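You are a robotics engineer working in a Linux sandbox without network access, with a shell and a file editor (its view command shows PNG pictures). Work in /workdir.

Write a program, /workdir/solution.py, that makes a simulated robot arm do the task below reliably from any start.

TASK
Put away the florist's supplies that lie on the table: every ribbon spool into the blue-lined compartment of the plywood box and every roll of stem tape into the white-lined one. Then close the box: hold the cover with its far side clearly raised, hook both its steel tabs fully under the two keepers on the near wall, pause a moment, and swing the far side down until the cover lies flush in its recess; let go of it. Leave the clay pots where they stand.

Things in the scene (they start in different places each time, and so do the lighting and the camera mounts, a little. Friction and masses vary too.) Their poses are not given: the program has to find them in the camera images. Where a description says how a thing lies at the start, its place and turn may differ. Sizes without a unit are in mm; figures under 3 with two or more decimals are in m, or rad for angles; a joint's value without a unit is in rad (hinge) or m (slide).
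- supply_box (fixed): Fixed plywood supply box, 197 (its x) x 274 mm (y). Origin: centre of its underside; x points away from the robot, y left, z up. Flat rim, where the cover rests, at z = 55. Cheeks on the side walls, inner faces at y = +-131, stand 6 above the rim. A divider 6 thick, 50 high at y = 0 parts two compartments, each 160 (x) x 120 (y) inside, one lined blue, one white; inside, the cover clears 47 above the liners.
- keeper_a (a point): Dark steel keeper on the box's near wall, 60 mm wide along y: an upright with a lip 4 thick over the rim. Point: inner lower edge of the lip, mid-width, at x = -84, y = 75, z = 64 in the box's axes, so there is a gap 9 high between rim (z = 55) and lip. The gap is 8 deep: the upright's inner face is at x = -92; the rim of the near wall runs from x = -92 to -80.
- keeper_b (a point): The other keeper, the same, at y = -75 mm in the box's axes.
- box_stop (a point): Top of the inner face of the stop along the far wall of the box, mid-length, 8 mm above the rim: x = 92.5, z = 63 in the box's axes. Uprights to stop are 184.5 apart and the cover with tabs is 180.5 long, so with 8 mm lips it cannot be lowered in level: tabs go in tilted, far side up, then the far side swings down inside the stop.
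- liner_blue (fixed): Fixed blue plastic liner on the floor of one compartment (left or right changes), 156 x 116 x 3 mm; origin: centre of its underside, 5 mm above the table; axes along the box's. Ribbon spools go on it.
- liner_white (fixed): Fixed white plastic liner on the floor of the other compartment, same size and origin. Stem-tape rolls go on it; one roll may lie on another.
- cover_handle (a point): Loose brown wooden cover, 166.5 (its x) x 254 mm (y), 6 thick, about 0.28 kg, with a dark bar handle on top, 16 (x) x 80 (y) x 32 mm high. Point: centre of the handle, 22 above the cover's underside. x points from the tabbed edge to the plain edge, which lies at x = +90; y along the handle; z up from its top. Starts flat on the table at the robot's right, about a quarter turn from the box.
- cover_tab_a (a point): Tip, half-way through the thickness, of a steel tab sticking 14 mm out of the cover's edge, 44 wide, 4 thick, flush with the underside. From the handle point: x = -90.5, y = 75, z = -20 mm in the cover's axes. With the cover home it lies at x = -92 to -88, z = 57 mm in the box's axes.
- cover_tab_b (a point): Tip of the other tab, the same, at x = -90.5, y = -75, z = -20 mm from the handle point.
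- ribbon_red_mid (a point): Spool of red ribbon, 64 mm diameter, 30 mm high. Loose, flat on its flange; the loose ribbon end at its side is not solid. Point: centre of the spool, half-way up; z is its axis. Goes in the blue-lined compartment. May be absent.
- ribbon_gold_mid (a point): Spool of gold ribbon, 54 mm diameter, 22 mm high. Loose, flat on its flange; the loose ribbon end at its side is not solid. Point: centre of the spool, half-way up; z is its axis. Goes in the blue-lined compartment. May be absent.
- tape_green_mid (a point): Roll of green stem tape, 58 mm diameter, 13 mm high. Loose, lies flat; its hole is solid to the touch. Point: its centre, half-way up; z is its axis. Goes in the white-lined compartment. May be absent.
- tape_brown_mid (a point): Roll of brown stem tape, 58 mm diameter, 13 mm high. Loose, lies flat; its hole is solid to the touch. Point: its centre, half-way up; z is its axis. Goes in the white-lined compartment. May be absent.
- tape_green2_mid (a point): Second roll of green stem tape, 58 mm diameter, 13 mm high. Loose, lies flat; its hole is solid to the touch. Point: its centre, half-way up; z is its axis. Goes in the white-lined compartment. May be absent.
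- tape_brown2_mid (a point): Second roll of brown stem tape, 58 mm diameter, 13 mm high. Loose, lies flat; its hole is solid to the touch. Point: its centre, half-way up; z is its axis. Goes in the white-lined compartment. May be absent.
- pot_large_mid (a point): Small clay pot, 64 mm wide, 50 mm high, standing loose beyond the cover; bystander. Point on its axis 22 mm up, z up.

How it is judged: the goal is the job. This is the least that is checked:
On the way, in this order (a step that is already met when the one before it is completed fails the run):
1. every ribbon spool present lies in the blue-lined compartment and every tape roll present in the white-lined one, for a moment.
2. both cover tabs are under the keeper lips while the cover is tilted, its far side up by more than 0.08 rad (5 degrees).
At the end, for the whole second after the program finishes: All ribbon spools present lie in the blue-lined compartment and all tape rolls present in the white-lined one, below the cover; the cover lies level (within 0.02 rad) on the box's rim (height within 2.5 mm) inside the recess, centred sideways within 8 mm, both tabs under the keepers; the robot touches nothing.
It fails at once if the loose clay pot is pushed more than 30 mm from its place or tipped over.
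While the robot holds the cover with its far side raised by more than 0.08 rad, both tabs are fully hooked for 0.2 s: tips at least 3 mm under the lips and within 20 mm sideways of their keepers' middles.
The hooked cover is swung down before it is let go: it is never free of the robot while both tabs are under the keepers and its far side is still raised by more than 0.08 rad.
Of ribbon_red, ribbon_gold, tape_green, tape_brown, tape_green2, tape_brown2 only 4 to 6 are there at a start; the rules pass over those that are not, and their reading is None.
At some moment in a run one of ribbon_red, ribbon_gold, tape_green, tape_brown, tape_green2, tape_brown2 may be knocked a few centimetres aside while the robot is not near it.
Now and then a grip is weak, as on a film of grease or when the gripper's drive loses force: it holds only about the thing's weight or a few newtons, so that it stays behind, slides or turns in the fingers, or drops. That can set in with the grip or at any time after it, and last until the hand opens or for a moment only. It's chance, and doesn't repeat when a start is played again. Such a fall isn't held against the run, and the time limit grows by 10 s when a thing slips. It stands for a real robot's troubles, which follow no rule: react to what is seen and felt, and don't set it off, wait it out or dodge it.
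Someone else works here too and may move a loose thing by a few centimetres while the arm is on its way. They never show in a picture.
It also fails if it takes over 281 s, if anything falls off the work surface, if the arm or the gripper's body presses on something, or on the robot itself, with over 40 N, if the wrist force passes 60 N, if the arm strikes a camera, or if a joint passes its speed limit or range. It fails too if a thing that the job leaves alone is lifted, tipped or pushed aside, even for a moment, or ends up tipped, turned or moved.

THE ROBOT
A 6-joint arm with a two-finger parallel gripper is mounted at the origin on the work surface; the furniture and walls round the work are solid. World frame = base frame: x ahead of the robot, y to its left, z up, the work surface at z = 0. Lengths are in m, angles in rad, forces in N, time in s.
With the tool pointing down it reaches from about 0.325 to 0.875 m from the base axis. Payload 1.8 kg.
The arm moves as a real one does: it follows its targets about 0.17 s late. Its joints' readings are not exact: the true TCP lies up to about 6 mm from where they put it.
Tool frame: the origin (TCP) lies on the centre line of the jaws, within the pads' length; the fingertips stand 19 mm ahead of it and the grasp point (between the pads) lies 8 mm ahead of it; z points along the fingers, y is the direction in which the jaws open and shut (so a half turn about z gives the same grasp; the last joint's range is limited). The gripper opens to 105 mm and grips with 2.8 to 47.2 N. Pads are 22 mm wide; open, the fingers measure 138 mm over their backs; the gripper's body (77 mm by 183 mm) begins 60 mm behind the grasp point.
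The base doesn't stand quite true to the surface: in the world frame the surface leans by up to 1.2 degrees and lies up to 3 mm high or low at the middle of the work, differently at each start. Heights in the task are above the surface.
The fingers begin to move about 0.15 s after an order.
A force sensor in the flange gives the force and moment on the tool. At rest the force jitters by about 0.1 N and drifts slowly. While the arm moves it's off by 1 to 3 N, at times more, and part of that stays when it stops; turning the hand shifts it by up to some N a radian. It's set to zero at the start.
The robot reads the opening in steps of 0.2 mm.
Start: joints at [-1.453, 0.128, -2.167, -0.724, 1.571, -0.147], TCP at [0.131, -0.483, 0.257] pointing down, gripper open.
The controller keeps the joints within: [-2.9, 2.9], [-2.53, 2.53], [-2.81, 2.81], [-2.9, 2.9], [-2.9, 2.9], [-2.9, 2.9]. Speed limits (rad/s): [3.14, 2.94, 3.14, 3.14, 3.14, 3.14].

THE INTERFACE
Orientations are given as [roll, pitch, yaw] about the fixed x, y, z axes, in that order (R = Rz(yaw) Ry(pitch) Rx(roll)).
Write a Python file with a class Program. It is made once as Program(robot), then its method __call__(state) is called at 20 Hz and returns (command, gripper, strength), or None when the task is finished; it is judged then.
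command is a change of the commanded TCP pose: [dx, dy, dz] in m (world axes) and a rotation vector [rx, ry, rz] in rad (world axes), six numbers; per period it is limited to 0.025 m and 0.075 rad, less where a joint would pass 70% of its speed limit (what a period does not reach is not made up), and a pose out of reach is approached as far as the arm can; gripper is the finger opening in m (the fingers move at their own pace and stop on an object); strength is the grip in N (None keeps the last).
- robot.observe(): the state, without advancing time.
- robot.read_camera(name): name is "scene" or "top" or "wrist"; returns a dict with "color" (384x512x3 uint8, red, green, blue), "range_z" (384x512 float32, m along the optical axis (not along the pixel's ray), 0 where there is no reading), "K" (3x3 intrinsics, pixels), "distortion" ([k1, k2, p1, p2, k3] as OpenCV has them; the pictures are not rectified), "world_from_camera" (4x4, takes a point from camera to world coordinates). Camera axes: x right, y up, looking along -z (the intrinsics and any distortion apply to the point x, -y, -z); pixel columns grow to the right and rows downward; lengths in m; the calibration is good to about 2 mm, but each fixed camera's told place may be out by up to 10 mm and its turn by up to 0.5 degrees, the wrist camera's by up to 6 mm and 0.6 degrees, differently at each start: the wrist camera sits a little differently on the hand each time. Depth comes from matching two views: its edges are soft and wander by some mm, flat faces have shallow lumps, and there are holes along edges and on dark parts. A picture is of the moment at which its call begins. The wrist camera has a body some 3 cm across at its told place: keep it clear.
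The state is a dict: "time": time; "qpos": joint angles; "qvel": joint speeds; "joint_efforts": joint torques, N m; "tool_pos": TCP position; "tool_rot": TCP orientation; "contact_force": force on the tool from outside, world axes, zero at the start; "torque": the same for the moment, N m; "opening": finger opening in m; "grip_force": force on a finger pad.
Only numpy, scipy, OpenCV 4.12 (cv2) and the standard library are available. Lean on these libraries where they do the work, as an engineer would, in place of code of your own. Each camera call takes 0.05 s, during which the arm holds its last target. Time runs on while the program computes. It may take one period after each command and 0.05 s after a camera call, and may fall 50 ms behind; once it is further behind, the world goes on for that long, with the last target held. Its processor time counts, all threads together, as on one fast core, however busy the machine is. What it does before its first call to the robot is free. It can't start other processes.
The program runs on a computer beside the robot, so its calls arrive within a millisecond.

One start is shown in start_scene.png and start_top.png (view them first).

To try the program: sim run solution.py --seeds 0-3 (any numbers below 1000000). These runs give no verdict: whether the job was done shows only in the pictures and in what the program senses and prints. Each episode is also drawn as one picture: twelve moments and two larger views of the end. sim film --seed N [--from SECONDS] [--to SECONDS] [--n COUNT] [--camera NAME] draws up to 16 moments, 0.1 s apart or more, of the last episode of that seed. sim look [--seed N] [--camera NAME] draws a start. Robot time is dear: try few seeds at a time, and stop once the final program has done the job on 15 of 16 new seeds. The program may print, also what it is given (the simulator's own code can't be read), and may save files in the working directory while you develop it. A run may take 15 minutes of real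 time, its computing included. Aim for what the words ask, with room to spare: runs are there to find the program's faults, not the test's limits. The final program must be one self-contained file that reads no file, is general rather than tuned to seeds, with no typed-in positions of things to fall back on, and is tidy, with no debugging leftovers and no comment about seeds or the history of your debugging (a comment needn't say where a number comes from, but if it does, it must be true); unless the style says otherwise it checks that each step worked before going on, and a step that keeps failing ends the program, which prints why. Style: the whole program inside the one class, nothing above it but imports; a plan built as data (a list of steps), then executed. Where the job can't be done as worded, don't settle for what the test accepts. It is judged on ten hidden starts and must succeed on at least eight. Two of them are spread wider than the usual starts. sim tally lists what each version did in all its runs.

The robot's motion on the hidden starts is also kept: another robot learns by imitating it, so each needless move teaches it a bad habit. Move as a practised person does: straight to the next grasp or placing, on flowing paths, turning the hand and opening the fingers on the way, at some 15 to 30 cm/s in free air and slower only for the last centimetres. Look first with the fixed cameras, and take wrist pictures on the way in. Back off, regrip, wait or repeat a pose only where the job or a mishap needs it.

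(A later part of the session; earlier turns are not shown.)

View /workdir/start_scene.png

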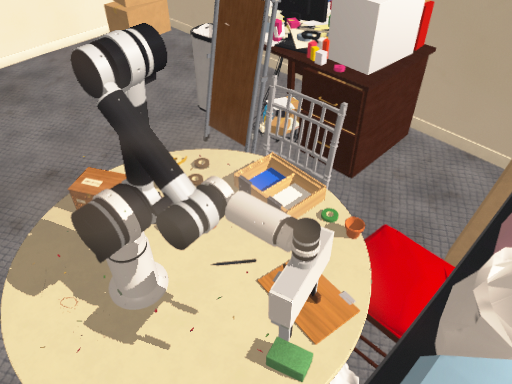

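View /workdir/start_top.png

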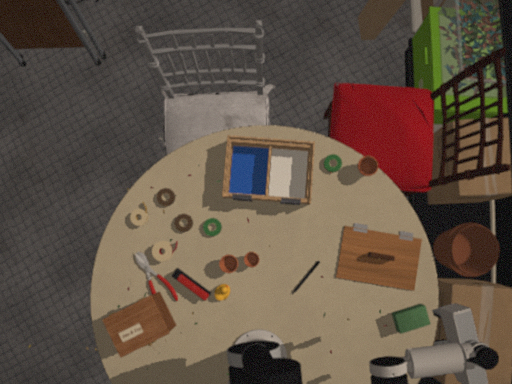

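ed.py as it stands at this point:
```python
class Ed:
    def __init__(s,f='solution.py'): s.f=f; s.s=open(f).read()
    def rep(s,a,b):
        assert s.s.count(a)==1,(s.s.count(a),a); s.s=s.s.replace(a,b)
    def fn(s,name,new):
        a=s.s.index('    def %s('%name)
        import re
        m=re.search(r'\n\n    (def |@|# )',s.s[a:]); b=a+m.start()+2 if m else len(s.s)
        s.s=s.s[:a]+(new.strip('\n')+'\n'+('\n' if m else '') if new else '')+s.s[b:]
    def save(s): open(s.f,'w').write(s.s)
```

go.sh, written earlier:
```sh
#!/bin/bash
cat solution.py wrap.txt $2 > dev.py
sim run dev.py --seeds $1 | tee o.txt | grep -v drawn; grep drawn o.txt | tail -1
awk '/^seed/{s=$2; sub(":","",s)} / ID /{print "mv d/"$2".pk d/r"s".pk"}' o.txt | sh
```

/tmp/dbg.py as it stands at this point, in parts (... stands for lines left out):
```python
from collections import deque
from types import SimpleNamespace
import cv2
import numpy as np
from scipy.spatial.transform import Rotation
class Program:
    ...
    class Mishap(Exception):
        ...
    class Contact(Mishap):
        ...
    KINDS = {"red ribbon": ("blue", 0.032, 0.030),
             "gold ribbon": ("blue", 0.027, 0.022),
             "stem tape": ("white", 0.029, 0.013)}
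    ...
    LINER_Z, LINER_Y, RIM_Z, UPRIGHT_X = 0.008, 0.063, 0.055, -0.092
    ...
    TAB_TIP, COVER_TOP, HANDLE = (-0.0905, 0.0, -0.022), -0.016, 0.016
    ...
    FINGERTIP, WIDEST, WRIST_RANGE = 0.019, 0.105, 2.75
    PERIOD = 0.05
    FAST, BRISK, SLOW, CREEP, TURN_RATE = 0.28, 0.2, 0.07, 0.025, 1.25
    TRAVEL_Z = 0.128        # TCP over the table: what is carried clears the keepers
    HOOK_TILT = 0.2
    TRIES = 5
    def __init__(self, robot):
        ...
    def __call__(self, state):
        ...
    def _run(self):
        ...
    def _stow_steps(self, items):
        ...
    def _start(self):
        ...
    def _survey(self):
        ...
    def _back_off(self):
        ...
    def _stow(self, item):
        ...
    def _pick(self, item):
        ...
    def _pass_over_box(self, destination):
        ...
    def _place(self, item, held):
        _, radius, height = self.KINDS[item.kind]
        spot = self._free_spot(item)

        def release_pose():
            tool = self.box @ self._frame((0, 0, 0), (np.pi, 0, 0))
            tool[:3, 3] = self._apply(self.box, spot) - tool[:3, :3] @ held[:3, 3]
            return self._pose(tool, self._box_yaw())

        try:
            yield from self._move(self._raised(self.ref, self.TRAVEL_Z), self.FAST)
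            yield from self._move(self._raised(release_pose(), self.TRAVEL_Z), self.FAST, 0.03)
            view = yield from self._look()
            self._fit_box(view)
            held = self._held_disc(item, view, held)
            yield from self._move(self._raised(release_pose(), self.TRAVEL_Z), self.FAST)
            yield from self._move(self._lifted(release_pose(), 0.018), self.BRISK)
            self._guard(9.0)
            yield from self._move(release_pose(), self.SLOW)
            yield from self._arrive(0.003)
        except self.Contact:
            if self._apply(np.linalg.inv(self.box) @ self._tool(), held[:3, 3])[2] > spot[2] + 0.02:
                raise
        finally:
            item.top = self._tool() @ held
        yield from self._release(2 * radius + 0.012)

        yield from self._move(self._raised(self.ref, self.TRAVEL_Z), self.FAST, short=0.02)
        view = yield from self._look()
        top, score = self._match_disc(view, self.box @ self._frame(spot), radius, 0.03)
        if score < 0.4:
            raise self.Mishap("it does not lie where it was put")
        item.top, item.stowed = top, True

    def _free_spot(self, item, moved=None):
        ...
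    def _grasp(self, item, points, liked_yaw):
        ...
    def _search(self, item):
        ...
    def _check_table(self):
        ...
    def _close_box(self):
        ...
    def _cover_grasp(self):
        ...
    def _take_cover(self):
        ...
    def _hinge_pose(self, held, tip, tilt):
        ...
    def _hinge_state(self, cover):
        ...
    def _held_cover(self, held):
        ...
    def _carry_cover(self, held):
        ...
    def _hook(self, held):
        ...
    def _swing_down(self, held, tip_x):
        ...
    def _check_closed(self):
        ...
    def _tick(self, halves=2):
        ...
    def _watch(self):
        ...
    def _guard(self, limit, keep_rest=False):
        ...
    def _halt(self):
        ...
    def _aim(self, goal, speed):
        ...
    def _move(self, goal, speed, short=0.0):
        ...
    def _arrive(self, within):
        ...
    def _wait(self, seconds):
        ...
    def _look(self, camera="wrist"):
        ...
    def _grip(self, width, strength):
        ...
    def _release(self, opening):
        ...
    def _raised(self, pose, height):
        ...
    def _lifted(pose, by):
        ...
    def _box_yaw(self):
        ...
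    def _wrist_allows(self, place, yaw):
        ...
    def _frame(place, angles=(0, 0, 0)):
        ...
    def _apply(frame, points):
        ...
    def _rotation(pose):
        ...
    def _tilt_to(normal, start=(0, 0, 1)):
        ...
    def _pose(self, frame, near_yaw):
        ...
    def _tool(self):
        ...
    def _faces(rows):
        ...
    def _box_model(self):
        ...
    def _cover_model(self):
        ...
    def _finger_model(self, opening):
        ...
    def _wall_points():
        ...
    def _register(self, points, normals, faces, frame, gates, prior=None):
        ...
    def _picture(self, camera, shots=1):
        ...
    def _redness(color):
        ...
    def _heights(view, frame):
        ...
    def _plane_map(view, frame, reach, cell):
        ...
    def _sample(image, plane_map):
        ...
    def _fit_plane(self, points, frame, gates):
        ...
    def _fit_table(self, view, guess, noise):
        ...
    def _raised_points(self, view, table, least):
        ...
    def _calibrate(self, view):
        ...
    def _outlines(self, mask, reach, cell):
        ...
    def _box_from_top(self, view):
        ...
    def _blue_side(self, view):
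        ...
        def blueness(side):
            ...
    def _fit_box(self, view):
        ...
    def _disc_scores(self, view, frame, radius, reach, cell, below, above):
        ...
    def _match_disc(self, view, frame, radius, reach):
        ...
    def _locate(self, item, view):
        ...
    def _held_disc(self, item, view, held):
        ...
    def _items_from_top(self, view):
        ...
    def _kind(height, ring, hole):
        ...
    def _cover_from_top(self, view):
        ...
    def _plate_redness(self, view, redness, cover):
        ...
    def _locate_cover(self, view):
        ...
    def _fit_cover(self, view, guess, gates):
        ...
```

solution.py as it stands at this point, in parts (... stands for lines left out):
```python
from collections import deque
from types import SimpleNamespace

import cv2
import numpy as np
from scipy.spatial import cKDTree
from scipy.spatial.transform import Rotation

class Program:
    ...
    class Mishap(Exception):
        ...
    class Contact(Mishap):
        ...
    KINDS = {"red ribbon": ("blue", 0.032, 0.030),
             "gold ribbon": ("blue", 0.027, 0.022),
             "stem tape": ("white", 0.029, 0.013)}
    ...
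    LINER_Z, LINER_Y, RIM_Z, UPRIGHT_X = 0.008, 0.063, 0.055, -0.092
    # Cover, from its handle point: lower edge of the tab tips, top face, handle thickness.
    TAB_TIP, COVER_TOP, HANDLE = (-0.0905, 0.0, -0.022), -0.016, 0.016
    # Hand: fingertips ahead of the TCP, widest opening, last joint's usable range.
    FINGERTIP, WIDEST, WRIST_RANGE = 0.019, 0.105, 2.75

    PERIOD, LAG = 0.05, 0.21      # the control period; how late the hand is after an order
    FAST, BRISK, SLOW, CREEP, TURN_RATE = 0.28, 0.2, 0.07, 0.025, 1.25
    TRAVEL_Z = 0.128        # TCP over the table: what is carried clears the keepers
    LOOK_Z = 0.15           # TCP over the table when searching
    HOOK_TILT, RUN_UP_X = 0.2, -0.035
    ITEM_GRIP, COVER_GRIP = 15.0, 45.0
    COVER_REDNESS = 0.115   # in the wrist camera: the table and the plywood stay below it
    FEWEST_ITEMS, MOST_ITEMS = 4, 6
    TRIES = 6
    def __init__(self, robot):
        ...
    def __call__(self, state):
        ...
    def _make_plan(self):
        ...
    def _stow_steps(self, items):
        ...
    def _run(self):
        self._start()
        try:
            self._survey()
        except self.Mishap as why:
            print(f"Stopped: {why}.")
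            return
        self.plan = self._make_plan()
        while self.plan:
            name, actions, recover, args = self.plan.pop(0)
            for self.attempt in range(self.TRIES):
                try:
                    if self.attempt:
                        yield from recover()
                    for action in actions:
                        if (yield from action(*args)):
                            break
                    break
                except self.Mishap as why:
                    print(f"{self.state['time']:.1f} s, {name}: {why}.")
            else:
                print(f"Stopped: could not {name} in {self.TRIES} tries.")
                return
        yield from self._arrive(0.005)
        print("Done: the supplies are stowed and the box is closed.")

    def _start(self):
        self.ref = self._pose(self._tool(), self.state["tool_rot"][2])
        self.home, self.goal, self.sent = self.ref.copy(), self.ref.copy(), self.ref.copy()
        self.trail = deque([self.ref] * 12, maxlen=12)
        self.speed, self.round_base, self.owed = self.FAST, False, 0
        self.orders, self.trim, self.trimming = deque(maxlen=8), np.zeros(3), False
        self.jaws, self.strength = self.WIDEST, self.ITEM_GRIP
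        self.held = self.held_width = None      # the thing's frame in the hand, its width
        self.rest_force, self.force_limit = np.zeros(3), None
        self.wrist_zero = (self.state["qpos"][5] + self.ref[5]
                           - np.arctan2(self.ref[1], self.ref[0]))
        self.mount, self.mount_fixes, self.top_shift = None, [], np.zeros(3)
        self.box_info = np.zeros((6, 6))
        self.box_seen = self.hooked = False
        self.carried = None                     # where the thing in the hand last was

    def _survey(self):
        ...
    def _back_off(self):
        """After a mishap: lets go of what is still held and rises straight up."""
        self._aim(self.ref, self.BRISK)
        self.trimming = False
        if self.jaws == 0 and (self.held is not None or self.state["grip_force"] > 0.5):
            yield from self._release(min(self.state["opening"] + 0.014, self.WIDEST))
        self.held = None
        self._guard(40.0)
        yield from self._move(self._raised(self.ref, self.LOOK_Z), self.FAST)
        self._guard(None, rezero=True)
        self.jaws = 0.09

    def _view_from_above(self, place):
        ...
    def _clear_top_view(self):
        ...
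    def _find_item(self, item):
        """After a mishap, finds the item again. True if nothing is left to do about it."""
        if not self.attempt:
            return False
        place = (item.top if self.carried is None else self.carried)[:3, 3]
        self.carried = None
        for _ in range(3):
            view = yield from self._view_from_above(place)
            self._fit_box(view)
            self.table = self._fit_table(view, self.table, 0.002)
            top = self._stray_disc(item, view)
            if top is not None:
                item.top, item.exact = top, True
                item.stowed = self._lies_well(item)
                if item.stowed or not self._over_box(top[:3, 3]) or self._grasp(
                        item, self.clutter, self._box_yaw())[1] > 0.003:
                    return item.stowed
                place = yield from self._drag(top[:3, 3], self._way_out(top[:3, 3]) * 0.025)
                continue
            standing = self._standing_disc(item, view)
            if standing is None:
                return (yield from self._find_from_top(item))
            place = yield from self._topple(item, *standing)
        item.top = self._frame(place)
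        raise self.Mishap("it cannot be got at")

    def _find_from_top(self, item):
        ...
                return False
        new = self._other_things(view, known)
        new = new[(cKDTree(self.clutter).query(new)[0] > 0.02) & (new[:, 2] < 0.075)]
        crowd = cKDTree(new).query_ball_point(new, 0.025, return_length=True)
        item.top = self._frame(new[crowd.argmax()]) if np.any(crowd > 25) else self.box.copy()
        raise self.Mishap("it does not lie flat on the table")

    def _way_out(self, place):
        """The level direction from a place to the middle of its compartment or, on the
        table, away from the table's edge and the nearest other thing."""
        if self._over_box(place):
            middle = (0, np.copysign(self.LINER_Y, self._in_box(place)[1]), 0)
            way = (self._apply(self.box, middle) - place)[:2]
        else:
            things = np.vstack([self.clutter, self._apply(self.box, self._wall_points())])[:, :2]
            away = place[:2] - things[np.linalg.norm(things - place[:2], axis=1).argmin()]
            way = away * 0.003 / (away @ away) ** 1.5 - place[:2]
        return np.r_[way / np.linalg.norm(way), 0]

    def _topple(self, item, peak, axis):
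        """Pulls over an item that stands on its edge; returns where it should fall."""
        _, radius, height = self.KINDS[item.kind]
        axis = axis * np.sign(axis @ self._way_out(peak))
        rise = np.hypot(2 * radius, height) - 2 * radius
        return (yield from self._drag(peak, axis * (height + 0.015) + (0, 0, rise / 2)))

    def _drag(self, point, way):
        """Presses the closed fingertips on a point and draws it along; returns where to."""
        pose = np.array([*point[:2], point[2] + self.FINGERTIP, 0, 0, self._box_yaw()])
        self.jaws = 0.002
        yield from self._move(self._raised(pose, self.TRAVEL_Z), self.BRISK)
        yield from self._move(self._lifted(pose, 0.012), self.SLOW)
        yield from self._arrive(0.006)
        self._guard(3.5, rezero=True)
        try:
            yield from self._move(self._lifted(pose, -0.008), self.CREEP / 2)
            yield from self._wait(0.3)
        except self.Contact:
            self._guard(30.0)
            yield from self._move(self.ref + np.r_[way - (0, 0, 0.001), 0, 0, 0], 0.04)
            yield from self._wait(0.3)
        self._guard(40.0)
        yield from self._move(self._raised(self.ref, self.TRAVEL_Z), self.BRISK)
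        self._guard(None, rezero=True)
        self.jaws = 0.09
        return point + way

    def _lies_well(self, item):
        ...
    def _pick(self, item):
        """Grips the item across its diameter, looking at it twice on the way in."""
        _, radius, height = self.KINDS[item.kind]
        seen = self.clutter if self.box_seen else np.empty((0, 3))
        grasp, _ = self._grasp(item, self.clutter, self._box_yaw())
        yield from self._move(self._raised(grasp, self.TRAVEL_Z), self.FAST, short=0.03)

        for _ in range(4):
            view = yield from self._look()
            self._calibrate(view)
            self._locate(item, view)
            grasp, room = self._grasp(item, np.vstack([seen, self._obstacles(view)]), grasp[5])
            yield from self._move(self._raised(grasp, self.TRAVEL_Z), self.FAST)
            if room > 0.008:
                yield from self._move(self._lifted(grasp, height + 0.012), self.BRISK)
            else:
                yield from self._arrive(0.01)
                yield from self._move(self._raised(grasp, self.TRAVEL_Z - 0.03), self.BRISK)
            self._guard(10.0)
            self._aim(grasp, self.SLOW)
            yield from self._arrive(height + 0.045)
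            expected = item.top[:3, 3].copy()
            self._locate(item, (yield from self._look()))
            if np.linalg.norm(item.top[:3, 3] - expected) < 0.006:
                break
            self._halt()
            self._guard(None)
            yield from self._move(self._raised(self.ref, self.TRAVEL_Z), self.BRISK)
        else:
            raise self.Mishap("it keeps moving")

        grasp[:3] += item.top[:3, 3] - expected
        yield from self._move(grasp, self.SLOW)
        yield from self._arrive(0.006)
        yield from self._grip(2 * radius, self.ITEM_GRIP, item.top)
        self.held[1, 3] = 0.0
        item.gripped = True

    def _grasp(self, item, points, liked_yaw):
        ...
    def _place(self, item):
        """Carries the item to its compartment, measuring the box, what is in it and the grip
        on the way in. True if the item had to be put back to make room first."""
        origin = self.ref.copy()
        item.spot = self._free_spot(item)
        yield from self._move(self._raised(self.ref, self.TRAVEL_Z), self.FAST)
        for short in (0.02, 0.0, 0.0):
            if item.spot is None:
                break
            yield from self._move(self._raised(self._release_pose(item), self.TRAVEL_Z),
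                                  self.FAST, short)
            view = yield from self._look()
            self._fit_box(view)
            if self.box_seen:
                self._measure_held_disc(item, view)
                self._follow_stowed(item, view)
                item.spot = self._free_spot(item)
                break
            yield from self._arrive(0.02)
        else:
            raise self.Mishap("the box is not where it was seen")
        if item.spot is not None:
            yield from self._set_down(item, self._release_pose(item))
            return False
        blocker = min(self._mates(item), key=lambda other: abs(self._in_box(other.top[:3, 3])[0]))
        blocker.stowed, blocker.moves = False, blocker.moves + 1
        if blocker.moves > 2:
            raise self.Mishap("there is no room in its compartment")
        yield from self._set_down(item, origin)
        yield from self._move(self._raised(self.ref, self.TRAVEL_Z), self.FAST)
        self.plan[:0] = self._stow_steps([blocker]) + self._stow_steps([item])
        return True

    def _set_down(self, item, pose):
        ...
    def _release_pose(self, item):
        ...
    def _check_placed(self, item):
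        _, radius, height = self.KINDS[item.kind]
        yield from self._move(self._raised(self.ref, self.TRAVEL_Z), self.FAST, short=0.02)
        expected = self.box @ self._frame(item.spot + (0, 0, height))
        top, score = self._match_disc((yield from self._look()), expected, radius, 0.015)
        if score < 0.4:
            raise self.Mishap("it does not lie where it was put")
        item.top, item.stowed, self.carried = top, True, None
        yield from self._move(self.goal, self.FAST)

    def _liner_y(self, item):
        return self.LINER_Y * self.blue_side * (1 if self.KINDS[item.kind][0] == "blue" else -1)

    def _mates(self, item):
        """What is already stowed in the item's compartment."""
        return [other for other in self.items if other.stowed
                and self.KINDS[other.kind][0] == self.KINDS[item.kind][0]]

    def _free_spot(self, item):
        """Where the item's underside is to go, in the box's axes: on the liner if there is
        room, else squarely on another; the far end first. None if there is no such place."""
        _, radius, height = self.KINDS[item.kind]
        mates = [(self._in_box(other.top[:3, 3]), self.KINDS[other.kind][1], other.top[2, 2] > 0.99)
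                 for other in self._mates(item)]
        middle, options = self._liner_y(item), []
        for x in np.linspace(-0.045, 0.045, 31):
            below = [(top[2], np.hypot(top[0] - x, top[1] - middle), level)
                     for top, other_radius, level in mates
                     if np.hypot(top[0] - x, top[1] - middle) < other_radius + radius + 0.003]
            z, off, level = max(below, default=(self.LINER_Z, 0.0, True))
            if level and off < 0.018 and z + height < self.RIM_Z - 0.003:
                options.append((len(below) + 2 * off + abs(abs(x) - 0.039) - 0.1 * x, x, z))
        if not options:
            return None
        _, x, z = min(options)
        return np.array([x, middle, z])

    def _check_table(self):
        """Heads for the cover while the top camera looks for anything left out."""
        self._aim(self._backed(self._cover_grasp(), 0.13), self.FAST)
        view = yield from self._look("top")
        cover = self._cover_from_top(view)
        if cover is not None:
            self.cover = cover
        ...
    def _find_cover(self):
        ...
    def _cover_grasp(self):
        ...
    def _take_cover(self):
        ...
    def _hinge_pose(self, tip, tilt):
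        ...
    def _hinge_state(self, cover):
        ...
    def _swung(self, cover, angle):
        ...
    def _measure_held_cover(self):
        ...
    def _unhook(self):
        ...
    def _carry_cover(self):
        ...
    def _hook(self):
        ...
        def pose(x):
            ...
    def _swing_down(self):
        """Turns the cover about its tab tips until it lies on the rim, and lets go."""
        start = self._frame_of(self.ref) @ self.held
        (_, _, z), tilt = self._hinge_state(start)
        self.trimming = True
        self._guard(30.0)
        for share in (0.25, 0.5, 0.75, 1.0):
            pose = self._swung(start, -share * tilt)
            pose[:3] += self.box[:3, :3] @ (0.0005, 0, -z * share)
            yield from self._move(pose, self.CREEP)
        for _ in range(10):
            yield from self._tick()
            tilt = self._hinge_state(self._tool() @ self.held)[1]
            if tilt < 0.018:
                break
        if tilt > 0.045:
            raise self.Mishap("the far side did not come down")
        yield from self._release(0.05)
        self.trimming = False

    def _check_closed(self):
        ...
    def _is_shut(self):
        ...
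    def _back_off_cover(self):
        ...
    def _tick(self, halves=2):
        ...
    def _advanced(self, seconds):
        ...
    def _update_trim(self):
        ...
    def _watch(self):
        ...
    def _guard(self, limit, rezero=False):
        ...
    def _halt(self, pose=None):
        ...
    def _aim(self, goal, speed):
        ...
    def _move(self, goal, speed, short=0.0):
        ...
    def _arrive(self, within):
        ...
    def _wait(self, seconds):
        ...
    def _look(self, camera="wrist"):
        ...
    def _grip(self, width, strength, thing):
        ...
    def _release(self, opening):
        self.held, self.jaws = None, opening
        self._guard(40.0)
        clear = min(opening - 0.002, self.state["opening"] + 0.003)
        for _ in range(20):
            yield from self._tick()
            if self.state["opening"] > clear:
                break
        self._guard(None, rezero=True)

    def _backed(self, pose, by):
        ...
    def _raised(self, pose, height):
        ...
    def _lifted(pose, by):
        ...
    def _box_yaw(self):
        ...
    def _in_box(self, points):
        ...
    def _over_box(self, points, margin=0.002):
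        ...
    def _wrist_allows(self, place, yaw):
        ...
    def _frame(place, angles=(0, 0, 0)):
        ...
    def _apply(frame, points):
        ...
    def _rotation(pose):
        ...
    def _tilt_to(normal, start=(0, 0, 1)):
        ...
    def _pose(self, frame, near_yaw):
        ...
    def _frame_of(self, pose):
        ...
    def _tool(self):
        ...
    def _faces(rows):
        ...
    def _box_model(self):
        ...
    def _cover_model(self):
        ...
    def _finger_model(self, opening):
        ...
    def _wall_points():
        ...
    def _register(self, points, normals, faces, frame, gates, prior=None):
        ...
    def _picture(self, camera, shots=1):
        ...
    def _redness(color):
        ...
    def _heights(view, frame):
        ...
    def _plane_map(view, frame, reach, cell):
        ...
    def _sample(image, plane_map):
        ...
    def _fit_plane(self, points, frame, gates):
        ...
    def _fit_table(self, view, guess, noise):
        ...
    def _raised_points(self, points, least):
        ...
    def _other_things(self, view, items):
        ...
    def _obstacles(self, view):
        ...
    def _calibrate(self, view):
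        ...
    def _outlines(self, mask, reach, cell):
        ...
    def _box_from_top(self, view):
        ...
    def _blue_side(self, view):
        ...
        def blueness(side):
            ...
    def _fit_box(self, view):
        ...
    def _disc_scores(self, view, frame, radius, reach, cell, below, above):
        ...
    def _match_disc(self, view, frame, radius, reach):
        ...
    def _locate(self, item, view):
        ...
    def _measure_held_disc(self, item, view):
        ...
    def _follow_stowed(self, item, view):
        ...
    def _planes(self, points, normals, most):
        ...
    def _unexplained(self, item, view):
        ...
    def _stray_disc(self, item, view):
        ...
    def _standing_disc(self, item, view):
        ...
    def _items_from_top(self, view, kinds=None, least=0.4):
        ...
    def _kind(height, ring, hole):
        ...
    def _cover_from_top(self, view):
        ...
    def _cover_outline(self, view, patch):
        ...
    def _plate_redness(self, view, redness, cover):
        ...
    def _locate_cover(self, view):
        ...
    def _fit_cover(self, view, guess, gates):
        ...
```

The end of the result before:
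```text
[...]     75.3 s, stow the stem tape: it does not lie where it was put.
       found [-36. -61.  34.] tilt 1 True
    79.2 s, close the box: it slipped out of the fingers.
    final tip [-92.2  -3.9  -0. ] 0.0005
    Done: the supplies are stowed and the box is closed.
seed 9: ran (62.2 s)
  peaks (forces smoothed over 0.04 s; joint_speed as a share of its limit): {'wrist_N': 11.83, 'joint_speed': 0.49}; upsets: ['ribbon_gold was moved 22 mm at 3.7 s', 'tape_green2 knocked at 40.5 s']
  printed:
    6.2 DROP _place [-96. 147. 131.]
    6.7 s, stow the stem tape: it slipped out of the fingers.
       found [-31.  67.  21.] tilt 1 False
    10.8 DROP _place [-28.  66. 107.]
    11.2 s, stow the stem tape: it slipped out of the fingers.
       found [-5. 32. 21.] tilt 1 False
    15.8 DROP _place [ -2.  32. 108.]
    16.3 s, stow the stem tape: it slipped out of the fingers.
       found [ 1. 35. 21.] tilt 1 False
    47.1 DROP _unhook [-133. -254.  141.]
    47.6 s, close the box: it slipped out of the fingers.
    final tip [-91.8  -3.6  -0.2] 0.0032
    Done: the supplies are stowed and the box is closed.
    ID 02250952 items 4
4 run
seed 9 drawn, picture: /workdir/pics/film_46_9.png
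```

```bash
cd /workdir; sim film --seed 8 --from 22 --to 60 --n 16 --camera wrist; sim film --seed 8 --from 37.5 --to 40.5 --n 8 --camera wrist | tail -1; ls -t pics | head -3
```

```text
picture: /workdir/pics/part_1_8.png
picture: /workdir/pics/part_2_8.png
part_2_8.png
part_1_8.png
film_46_9.png
```

View /workdir/pics/part_1_8.png

View /workdir/pics/part_2_8.png

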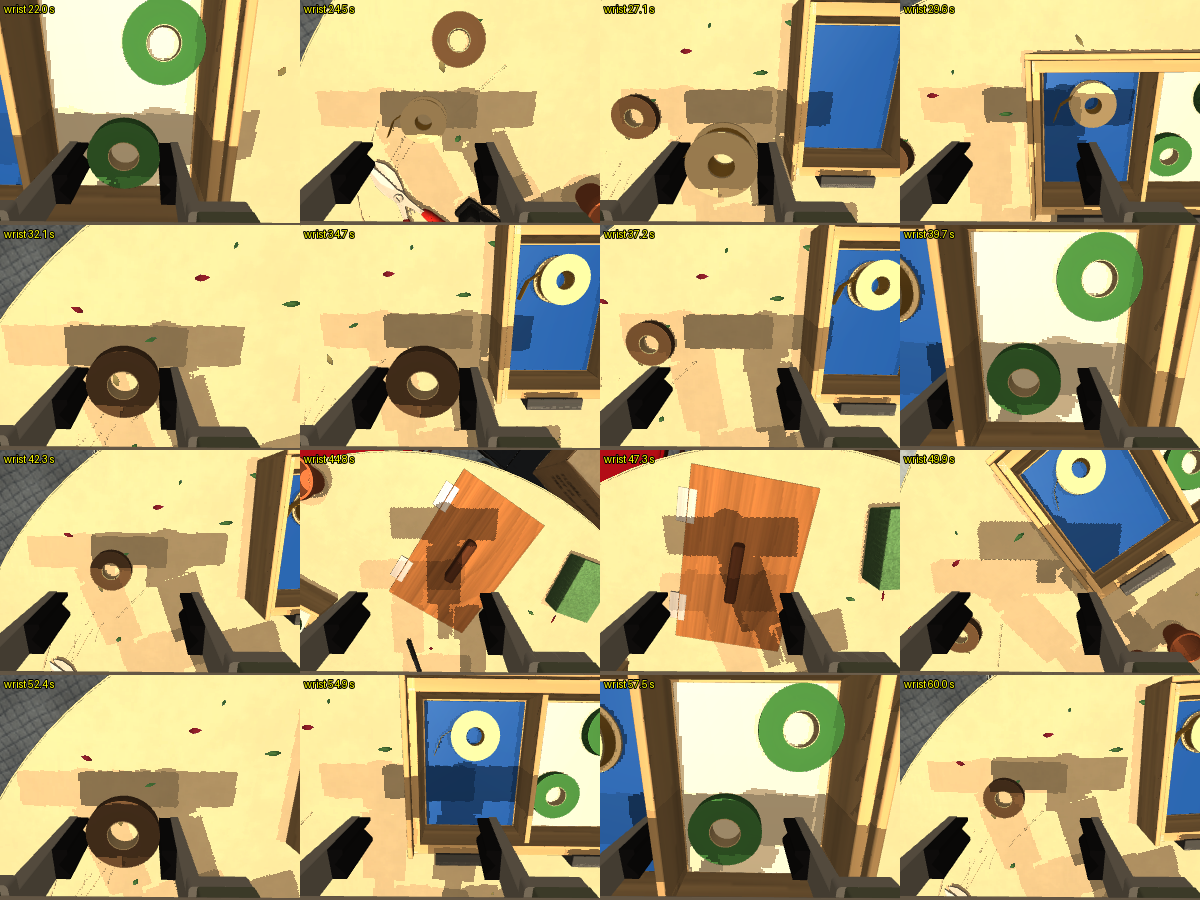

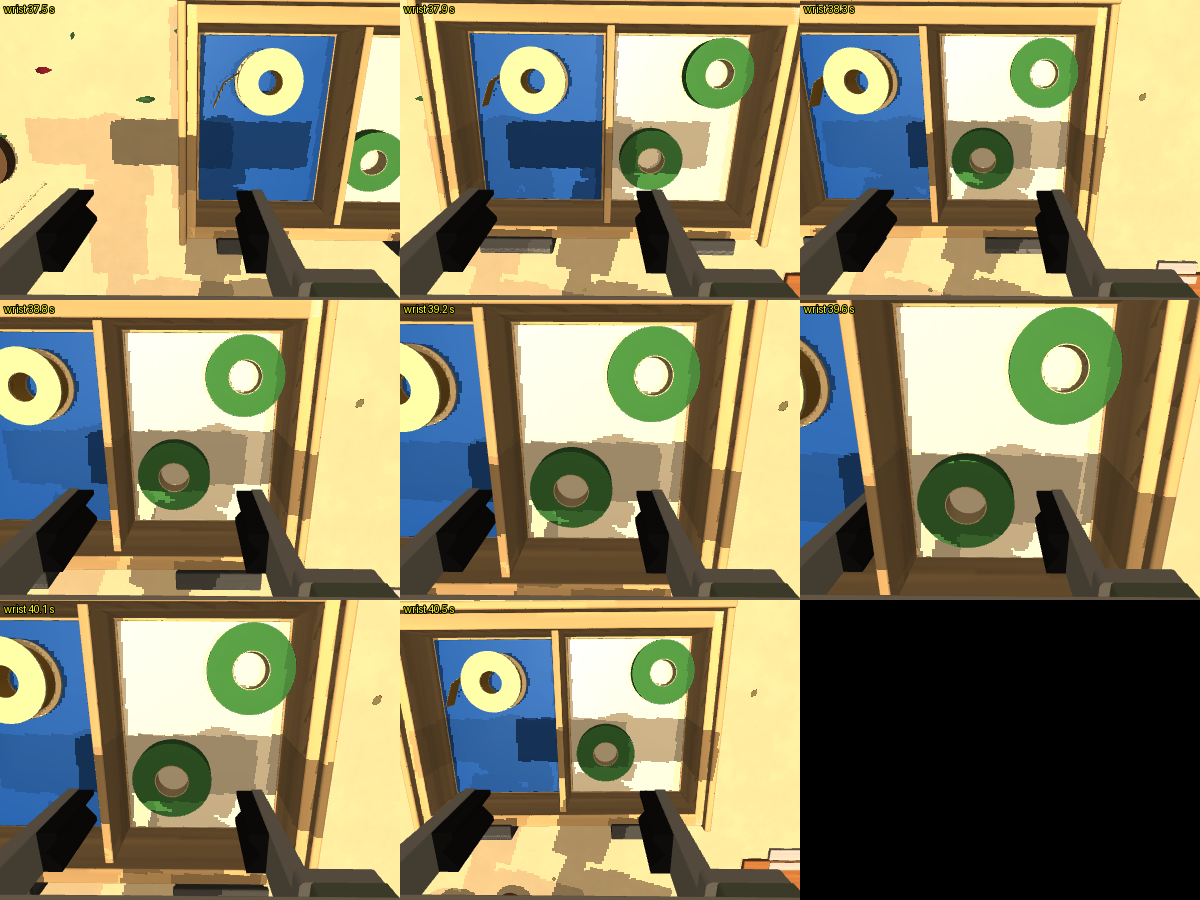

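```bash
cd /workdir; python3 - <<'E'
from ed import Ed
e=Ed()
e.rep('''                if item.stowed or not self._over_box(top[:3, 3]) or self._grasp(
                        item, self.clutter, self._box_yaw())[1] > 0.003:
                    return item.stowed
                place = yield from self._drag(top[:3, 3], self._way_out(top[:3, 3]) * 0.025)
                continue
''','''                return item.stowed
''')
e.rep("        for _ in range(3):\n            view = yield from self._view_from_above","        for _ in range(2):\n            view = yield from self._view_from_above")
e.rep('raise self.Mishap("it cannot be got at")','raise self.Mishap("it stood on its edge")')
e.fn('_way_out','''
    def _way_out(self, place):
        """The level shift that takes a place to the middle line of its compartment or, on the
        table, away from the table's edge and the nearest other thing."""
        if self._over_box(place):
            x, y, z = self._in_box(place)
            middle = (np.clip(x, -0.035, 0.035), np.copysign(self.LINER_Y, y), z)
            return self._apply(self.box, middle) - place
        things = np.vstack([self.clutter, self._apply(self.box, self._wall_points())])[:, :2]
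        away = place[:2] - things[np.linalg.norm(things - place[:2], axis=1).argmin()]
        way = away * 0.003 / (away @ away) ** 1.5 - place[:2]
        return np.r_[0.025 * way / np.linalg.norm(way), 0]
''')
e.fn('_topple','''
    def _topple(self, item, peak, axis):
        """Lays down an item that stands on its edge; returns where it should fall. A thin
        one is pulled over from on top; a wide one, which would slide, is pushed from beside."""
        _, radius, height = self.KINDS[item.kind]
        inward = -self._in_box(peak) * (1, 0, 0) if self._over_box(peak) else np.zeros(3)
        axis = np.copysign(1, axis @ (self._way_out(peak) + self.box[:3, :3] @ inward)) * axis
        if height / radius < 0.5 or self._over_box(peak) and self._in_box(peak)[2] < 0.067:
            yield from self._stroke(peak, axis * (height + 0.015), press=True)
        else:
            beside = peak - axis * (height / 2 + 0.025) - (0, 0, 0.006)
            yield from self._stroke(beside, axis * 0.06, press=False)
        return peak + axis * radius
''')
e.fn('_drag','''
    def _stroke(self, point, way, press):
        """Sets the closed fingertips at a point, pressing on it or not, and draws them along."""
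        pose = np.array([*point[:2], point[2] + self.FINGERTIP, 0, 0, self._box_yaw()])
        self.jaws = 0.002
        yield from self._move(self._raised(pose, self.TRAVEL_Z), self.BRISK)
        yield from self._move(self._lifted(pose, 0.012), self.SLOW)
        yield from self._arrive(0.006)
        self._guard(3.5, rezero=True)
        try:
            yield from self._move(self._lifted(pose, -0.008 * press), self.CREEP / 2)
            yield from self._wait(0.3)
        except self.Contact:
            if not press:
                raise
        self._guard(25.0)
        yield from self._move(self.ref + np.r_[way - (0, 0, 0.001 * press), 0, 0, 0], 0.04)
        yield from self._wait(0.3)
        self._guard(np.inf)
        yield from self._move(self._raised(self.ref, self.TRAVEL_Z), self.BRISK)
        self._guard(None, rezero=True)
        self.jaws = 0.09
        yield from self._arrive(0.02)
''')
e.rep('''            yield from self._move(self._raised(grasp, self.TRAVEL_Z), self.FAST)
            if room > 0.008:
                yield from self._move(self._lifted(grasp, height + 0.012), self.BRISK)
            else:
                yield from self._arrive(0.01)
                yield from self._move(self._raised(grasp, self.TRAVEL_Z - 0.03), self.BRISK)
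            self._guard(10.0)
            self._aim(grasp, self.SLOW)
''','''            if room < 0.002:        # no room for the fingers: draw it into the open first
                way = self._way_out(item.top[:3, 3])
                yield from self._stroke(item.top[:3, 3], way, press=True)
                item.top[:3, 3] += way
                continue
            speed = self.SLOW if room > 0.006 else 0.04
            yield from self._move(self._raised(grasp, self.TRAVEL_Z), self.FAST)
            yield from self._move(self._lifted(grasp, height + 0.012) if room > 0.006 else
                                  self._raised(grasp, self.TRAVEL_Z - 0.035), self.BRISK)
            self._guard(10.0)
            self._aim(grasp, speed)
''')
e.rep('''            raise self.Mishap("it keeps moving")

        grasp[:3] += item.top[:3, 3] - expected
        yield from self._move(grasp, self.SLOW)''','''            raise self.Mishap("it keeps moving, or there is no room to grip it")

        grasp[:3] += item.top[:3, 3] - expected
        yield from self._move(grasp, speed)''')
e.rep("0.28, 0.2, 0.07, 0.025, 1.25","0.28, 0.2, 0.065, 0.025, 1.25")
e.rep('''        self._guard(40.0)
        yield from self._move(self._raised(self.ref, self.LOOK_Z), self.FAST)''','''        self._guard(np.inf)
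        yield from self._move(self._raised(self.ref, self.LOOK_Z), self.FAST)''')
e.rep('''self.held, self.jaws = None, opening
        self._guard(40.0)''','''self.held, self.jaws = None, opening
        self._guard(np.inf)''')
e.rep("            name, actions, recover, args = self.plan.pop(0)\n","            name, actions, recover, args = self.plan.pop(0)\n            self.carried = None     # where the thing in the hand last was\n")
e.rep("        self.carried = None                     # where the thing in the hand last was\n","")
e.rep("item.top, item.stowed, self.carried = top, True, None","item.top, item.stowed = top, True")
e.fn('_free_spot','''
    def _free_spot(self, item):
        """Where the item's underside is to go, in the box's axes: on the liner if there is
        room, else on another; the far end first. None if there is no such place."""
        _, radius, height = self.KINDS[item.kind]
        mates = [(*self._in_box(mate.top[:3, 3]), self.KINDS[mate.kind][1], mate.top[2, 2] > 0.99)
                 for mate in self._mates(item)]
        options = []
        for x, aside in product(np.linspace(-0.045, 0.045, 31), (0, -0.004, 0.004)):
            y = self._liner_y(item) + aside
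            below = [(mz, np.hypot(mx - x, my - y), level) for mx, my, mz, size, level in mates
                     if np.hypot(mx - x, my - y) < size + radius + 0.003]
            z = max((top for top, _, _ in below), default=self.LINER_Z)
            off = min((off if level else 1.0 for top, off, level in below if top > z - 0.003),
                      default=0.0)
            if off < 0.021 and z + height < self.RIM_Z - 0.003:
                cost = (round((z - self.LINER_Z) / 0.013) + 2 * off + 3 * abs(aside)
                        + abs(abs(x) - 0.039) - 0.1 * x + 100 * max(0, off - 0.012))
                options.append((cost, x, y, z))
        return np.array(min(options)[1:]) if options else None
''')
e.rep("from types import","from itertools import product\nfrom types import")
e.rep('''        self.trimming = True
        self._guard(30.0)
        for share in (0.25, 0.5, 0.75, 1.0):
            pose = self._swung(start, -share * tilt)
            pose[:3] += self.box[:3, :3] @ (0.0005, 0, -z * share)
''','''        # The base joint reverses here; its play is taken up by leading it a little.
        lead = np.clip(0.012 * (self._box_yaw() - self.state["qpos"][0]), -0.002, 0.002)
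        self.trimming = True
        self._guard(30.0)
        for share in (0.25, 0.5, 0.75, 1.0):
            pose = self._swung(start, -share * tilt)
            pose[:3] += self.box[:3, :3] @ (0.0005, lead, -z * share)
''')
e.save()
s=open('wrap.txt').read().replace("pickle.dump((s.log,s.pics,s.ev)","pickle.dump((s.log,s.pics[:3]+s.pics[3:][-50:],s.ev)");open('wrap.txt','w').write(s)
s=open('inj2.txt').read().replace("def _drag(s,p,w)","def _stroke(s,p,w,press)").replace("_drag(p,w)","_stroke(p,w,press)").replace("s.state['tool_pos'][2]>.1 and abs(s._in_box(s.state['tool_pos'])[1])<s.wall","s.state['tool_pos'][2]>.1 and .09<abs(s._in_box(s.state['tool_pos'])[1])<s.wall").replace("uniform(.12,.23)","uniform(.14,.21)");open('inj2.txt','w').write(s)
E
./go.sh 10-13 inj2.txt
```

```text
seed 10: ran (92.37 s, 0.07 s of it while the program computed)
  peaks (forces smoothed over 0.04 s; joint_speed as a share of its limit): {'wrist_N': 9.63, 'joint_speed': 0.33}; upsets: ['tape_brown knocked at 16.8 s']
  printed:
    4.6 DROP _place [  61. -205.  126.]
    5.0 s, stow the stem tape: it slipped out of the fingers.
       found [ 50. -58.  21.] tilt 1 False
    6.2 drag [ 50. -58.  21.] [-16.  -4.   0.]
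    10.8 drag [ 39. -58.  21.] [-4. -5.  0.]
    15.1 drag [ 38. -60.  21.] [-3. -3.  0.]
    19.2 drag [ 38. -60.  21.] [-3. -3.  0.]
    23.3 s, stow the stem tape: it keeps moving, or there is no room to grip it.
       found [ 37. -61.  21.] tilt 1 False
    24.0 drag [ 37. -61.  21.] [-2. -2.  0.]
    28.5 drag [ 38. -61.  21.] [-3. -1.  0.]
    32.6 drag [ 38. -61.  21.] [-3. -1.  0.]
    36.7 drag [ 38. -61.  21.] [-3. -1.  0.]
    40.8 s, stow the stem tape: it keeps moving, or there is no room to grip it.
       found [ 38. -62.  21.] tilt 1 False
    41.1 drag [ 38. -62.  21.] [-3. -0.  0.]
    45.2 drag [ 38. -63.  21.] [-3. -0.  0.]
    49.4 drag [ 38. -64.  21.] [-3.  1.  0.]
    53.5 drag [ 37. -64.  21.] [-2.  1.  0.]
    57.5 s, stow the stem tape: it keeps moving, or there is no room to grip it.
       found [ 38. -64.  21.] tilt 1 False
    57.9 drag [ 38. -64.  21.] [-3.  1.  0.]
    62.0 drag [ 38. -64.  21.] [-3.  1.  0.]
    66.1 drag [ 38. -64.  21.] [-3.  1.  0.]
    70.2 drag [ 37. -64.  21.] [-2.  1.  0.]
    74.2 s, stow the stem tape: it keeps moving, or there is no room to grip it.
       found [ 38. -63.  21.] tilt 1 False
    74.7 drag [ 38. -63.  21.] [-3.  1.  0.]
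    78.8 drag [ 38. -64.  21.] [-3.  2.  0.]
    82.8 drag [ 38. -63.  21.] [-3. -0.  0.]
    87.0 drag [ 37. -64.  21.] [-1.  1.  0.]
    91.0 s, stow the stem tape: it keeps moving, or there is no room to grip it.
    Stopped: could not stow the stem tape in 6 tries.
    ID 0238fe7a items 5
seed 11: ran (86.95 s)
  peaks (forces smoothed over 0.04 s; joint_speed as a share of its limit): {'wrist_N': 15.05, 'joint_speed': 0.25}; upsets: ['tape_green2 knocked at 24.0 s']
  printed:
    4.5 DROP _place [  12. -133.  127.]
    5.0 s, stow the gold ribbon: it slipped out of the fingers.
       found [ 43. -39.  30.] tilt 0 False
    5.9 drag [ 43. -39.  30.] [-11. -23.   0.]
    10.3 drag [ 38. -64.  30.] [-3.  1. -0.]
    14.2 drag [ 38. -63.  30.] [-3.  0. -0.]
    18.1 drag [ 36. -63.  30.] [-1. -0. -0.]
    21.9 s, stow the gold ribbon: it keeps moving, or there is no room to grip it.
       found [ 38. -63.  30.] tilt 1 False
    22.3 drag [ 38. -63.  30.] [-3.  1. -0.]
    26.2 drag [ 38. -63.  30.] [-3.  0. -0.]
    30.1 drag [ 36. -63.  30.] [-2. -0. -0.]
    34.0 drag [ 38. -63.  30.] [-3.  0. -0.]
    37.8 s, stow the gold ribbon: it keeps moving, or there is no room to grip it.
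       found [ 37. -63.  30.] tilt 1 False
    38.2 drag [ 37. -63.  30.] [-2.  0. -0.]
    42.1 drag [ 36. -63.  30.] [-2. -0. -0.]
    46.0 drag [ 38. -64.  30.] [-3.  1. -0.]
    49.9 drag [ 36. -63.  30.] [-2. -0. -0.]
    53.7 s, stow the gold ribbon: it keeps moving, or there is no room to grip it.
       found [ 38. -63.  30.] tilt 0 False
    54.1 drag [ 38. -63.  30.] [-3.  0. -0.]
    58.0 drag [ 38. -64.  30.] [-3.  2. -0.]
    62.0 drag [ 36. -63.  30.] [-2.  0. -0.]
    65.8 drag [ 38. -64.  30.] [-3.  2. -0.]
    69.7 s, stow the gold ribbon: it keeps moving, or there is no room to grip it.
       found [ 37. -64.  30.] tilt 0 False
    70.0 drag [ 37. -64.  30.] [-2.  1. -0.]
    74.0 drag [ 38. -64.  30.] [-3.  1. -0.]
    77.9 drag [ 37. -64.  30.] [-2.  1. -0.]
    81.8 drag [ 38. -64.  30.] [-3.  1. -0.]
    85.7 s, stow the gold ribbon: it keeps moving, or there is no room to grip it.
    Stopped: could not stow the gold ribbon in 6 tries.
    ID 01f60231 items 6
seed 12: stopped at 136.25 s: the program stopped with an error, or used up its computing time (136.25 s)
  peaks (forces smoothed over 0.04 s; joint_speed as a share of its limit): {'wrist_N': 19.09, 'joint_speed': 0.4}; upsets: ['tape_green knocked at 15.7 s']
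  printed:
    Traceback (most recent call last):
      File "/workdir/dev.py", line 1417, in __call__
        pickle.dump((s.log,s.pics[:3]+s.pics[3:][-50:],s.ev),open('/workdir/d/%s.pk'%k,'wb'));print('ID',k,'items',len(s.items))
        ~~~~~~~~~~~^^^^^^^^^^^^^^^^^^^^^^^^^^^^^^^^^^^^^^^^^^^^^^^^^^^^^^^^^^^^^^^^^^^^^^^^^^
    OSError: [Errno 27] File too large
    4.7 DROP _place [ 120. -177.  124.]
    5.1 s, stow the stem tape: it slipped out of the fingers.
       found [  9. -61.  21.] tilt 1 False
    6.7 drag [  7. -61.  21.] [-0. -2.  0.]
    11.4 drag [  9. -64.  21.] [ 0.  1. -0.]
    15.5 drag [ 11. -64.  21.] [ 0.  1. -0.]
    19.6 drag [ 12. -64.  21.] [ 0.  1. -0.]
    23.6 s, stow the stem tape: it keeps moving, or there is no room to grip it.
       found [ 13. -64.  21.] tilt 1 False
    24.6 drag [ 13. -64.  21.] [ 0.  1. -0.]
    29.2 drag [ 15. -64.  21.] [ 0.  1. -0.]
    33.3 drag [ 16. -64.  21.] [ 0.  1. -0.]
    37.3 drag [ 17. -64.  21.] [ 0.  1. -0.]
    41.2 s, stow the stem tape: it keeps moving, or there is no room to grip it.
       found [ 18. -66.  21.] tilt 1 False
    51.5 DROP _place [-113.  149.  131.]
    52.0 s, stow the stem tape: it slipped out of the fingers.
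       found [-16.  70.  21.] tilt 1 False
    53.2 drag [-16.  70.  21.] [-1. -7.  0.]
    58.0 drag [-15.  65.  21.] [-0. -2.  0.]
    62.0 drag [-13.  65.  21.] [-0. -2.  0.]
    66.0 drag [-10.  63.  21.] [-0. -0.  0.]
    70.0 s, stow the stem tape: it keeps moving, or there is no room to grip it.
       found [-9. 63. 21.] tilt 1 False
    70.5 drag [-9. 63. 21.] [ 0.  0. -0.]
    74.5 drag [-8. 63. 21.] [-0. -0.  0.]
    78.5 drag [-6. 63. 21.] [-0. -0.  0.]
    82.6 drag [-6. 63. 21.] [ 0.  0. -0.]
    86.6 s, stow the stem tape: it keeps moving, or there is no room to grip it.
       found [-7. 63. 21.] tilt 1 False
    87.0 drag [-7. 63. 21.] [ 0.  0. -0.]
    91.0 drag [-7. 63. 21.] [ 0.  0. -0.]
    95.1 drag [-7. 63. 21.] [-0. -0.  0.]
    99.2 drag [-7. 63. 21.] [-0. -0.  0.]
    103.2 s, stow the stem tape: it keeps moving, or there is no room to grip it.
       found [-6. 63. 21.] tilt 1 False
    103.5 drag [-6. 63. 21.] [ 0.  0. -0.]
    107.6 drag [-6. 63. 21.] [ 0.  0. -0.]
    111.7 drag [-6. 63. 21.] [-0. -0.  0.]
    115.7 drag [-6. 63. 21.] [-0. -0.  0.]
    119.7 s, stow the stem tape: it keeps moving, or there is no room to grip it.
       found [-6. 63. 21.] tilt 1 False
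    120.1 drag [-6. 63. 21.] [ 0.  0. -0.]
    124.2 drag [-6. 62. 21.] [ 0.  1. -0.]
    128.2 drag [-6. 62. 21.] [ 0.  1. -0.]
    132.2 drag [-6. 62. 21.] [ 0.  1. -0.]
    136.2 s, stow the stem tape: it keeps moving, or there is no room to grip it.
    Stopped: could not stow the stem tape in 6 tries.
seed 13: stopped at 80.00 s: the program stopped with an error, or used up its computing time (80.0 s)
  peaks (forces smoothed over 0.04 s; joint_speed as a share of its limit): {'wrist_N': 11.98, 'joint_speed': 0.54}; upsets: ['ribbon_red was moved 32 mm at 5.4 s', 'ribbon_red knocked at 51.5 s']
  printed:
    Traceback (most recent call last):
      File "/workdir/dev.py", line 1417, in __call__
        pickle.dump((s.log,s.pics[:3]+s.pics[3:][-50:],s.ev),open('/workdir/d/%s.pk'%k,'wb'));print('ID',k,'items',len(s.items))
        ~~~~~~~~~~~^^^^^^^^^^^^^^^^^^^^^^^^^^^^^^^^^^^^^^^^^^^^^^^^^^^^^^^^^^^^^^^^^^^^^^^^^^
    OSError: [Errno 27] File too large
    4.8 DROP _place [  89. -141.  122.]
    5.3 s, stow the stem tape: it slipped out of the fingers.
       found [ 12. -83.  21.] tilt 1 False
    7.2 drag [ 10. -83.  21.] [ 1. 20.  0.]
    22.9 DROP _place [-145.  188.  130.]
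    23.4 s, stow the stem tape: it slipped out of the fingers.
       found [ 16. 215.  28.] tilt 14 False
    28.1 s, stow the stem tape: the fingers have no firm grip.
       found [-139.  188.   13.] tilt 1 False
    32.9 DROP _place [-114.  160.  129.]
    33.4 s, stow the stem tape: it slipped out of the fingers.
       found [-27.  75.  21.] tilt 1 True
    62.0 DROP _unhook [ -47. -216.  146.]
    62.5 s, close the box: it slipped out of the fingers.
    65.1 s, close the box: the cover is not in sight.
    final tip [-93.1  -1.8   0.3] -0.0016
    Done: the supplies are stowed and the box is closed.
4 run
seed 13 drawn, picture: /workdir/pics/film_50_13.png
```

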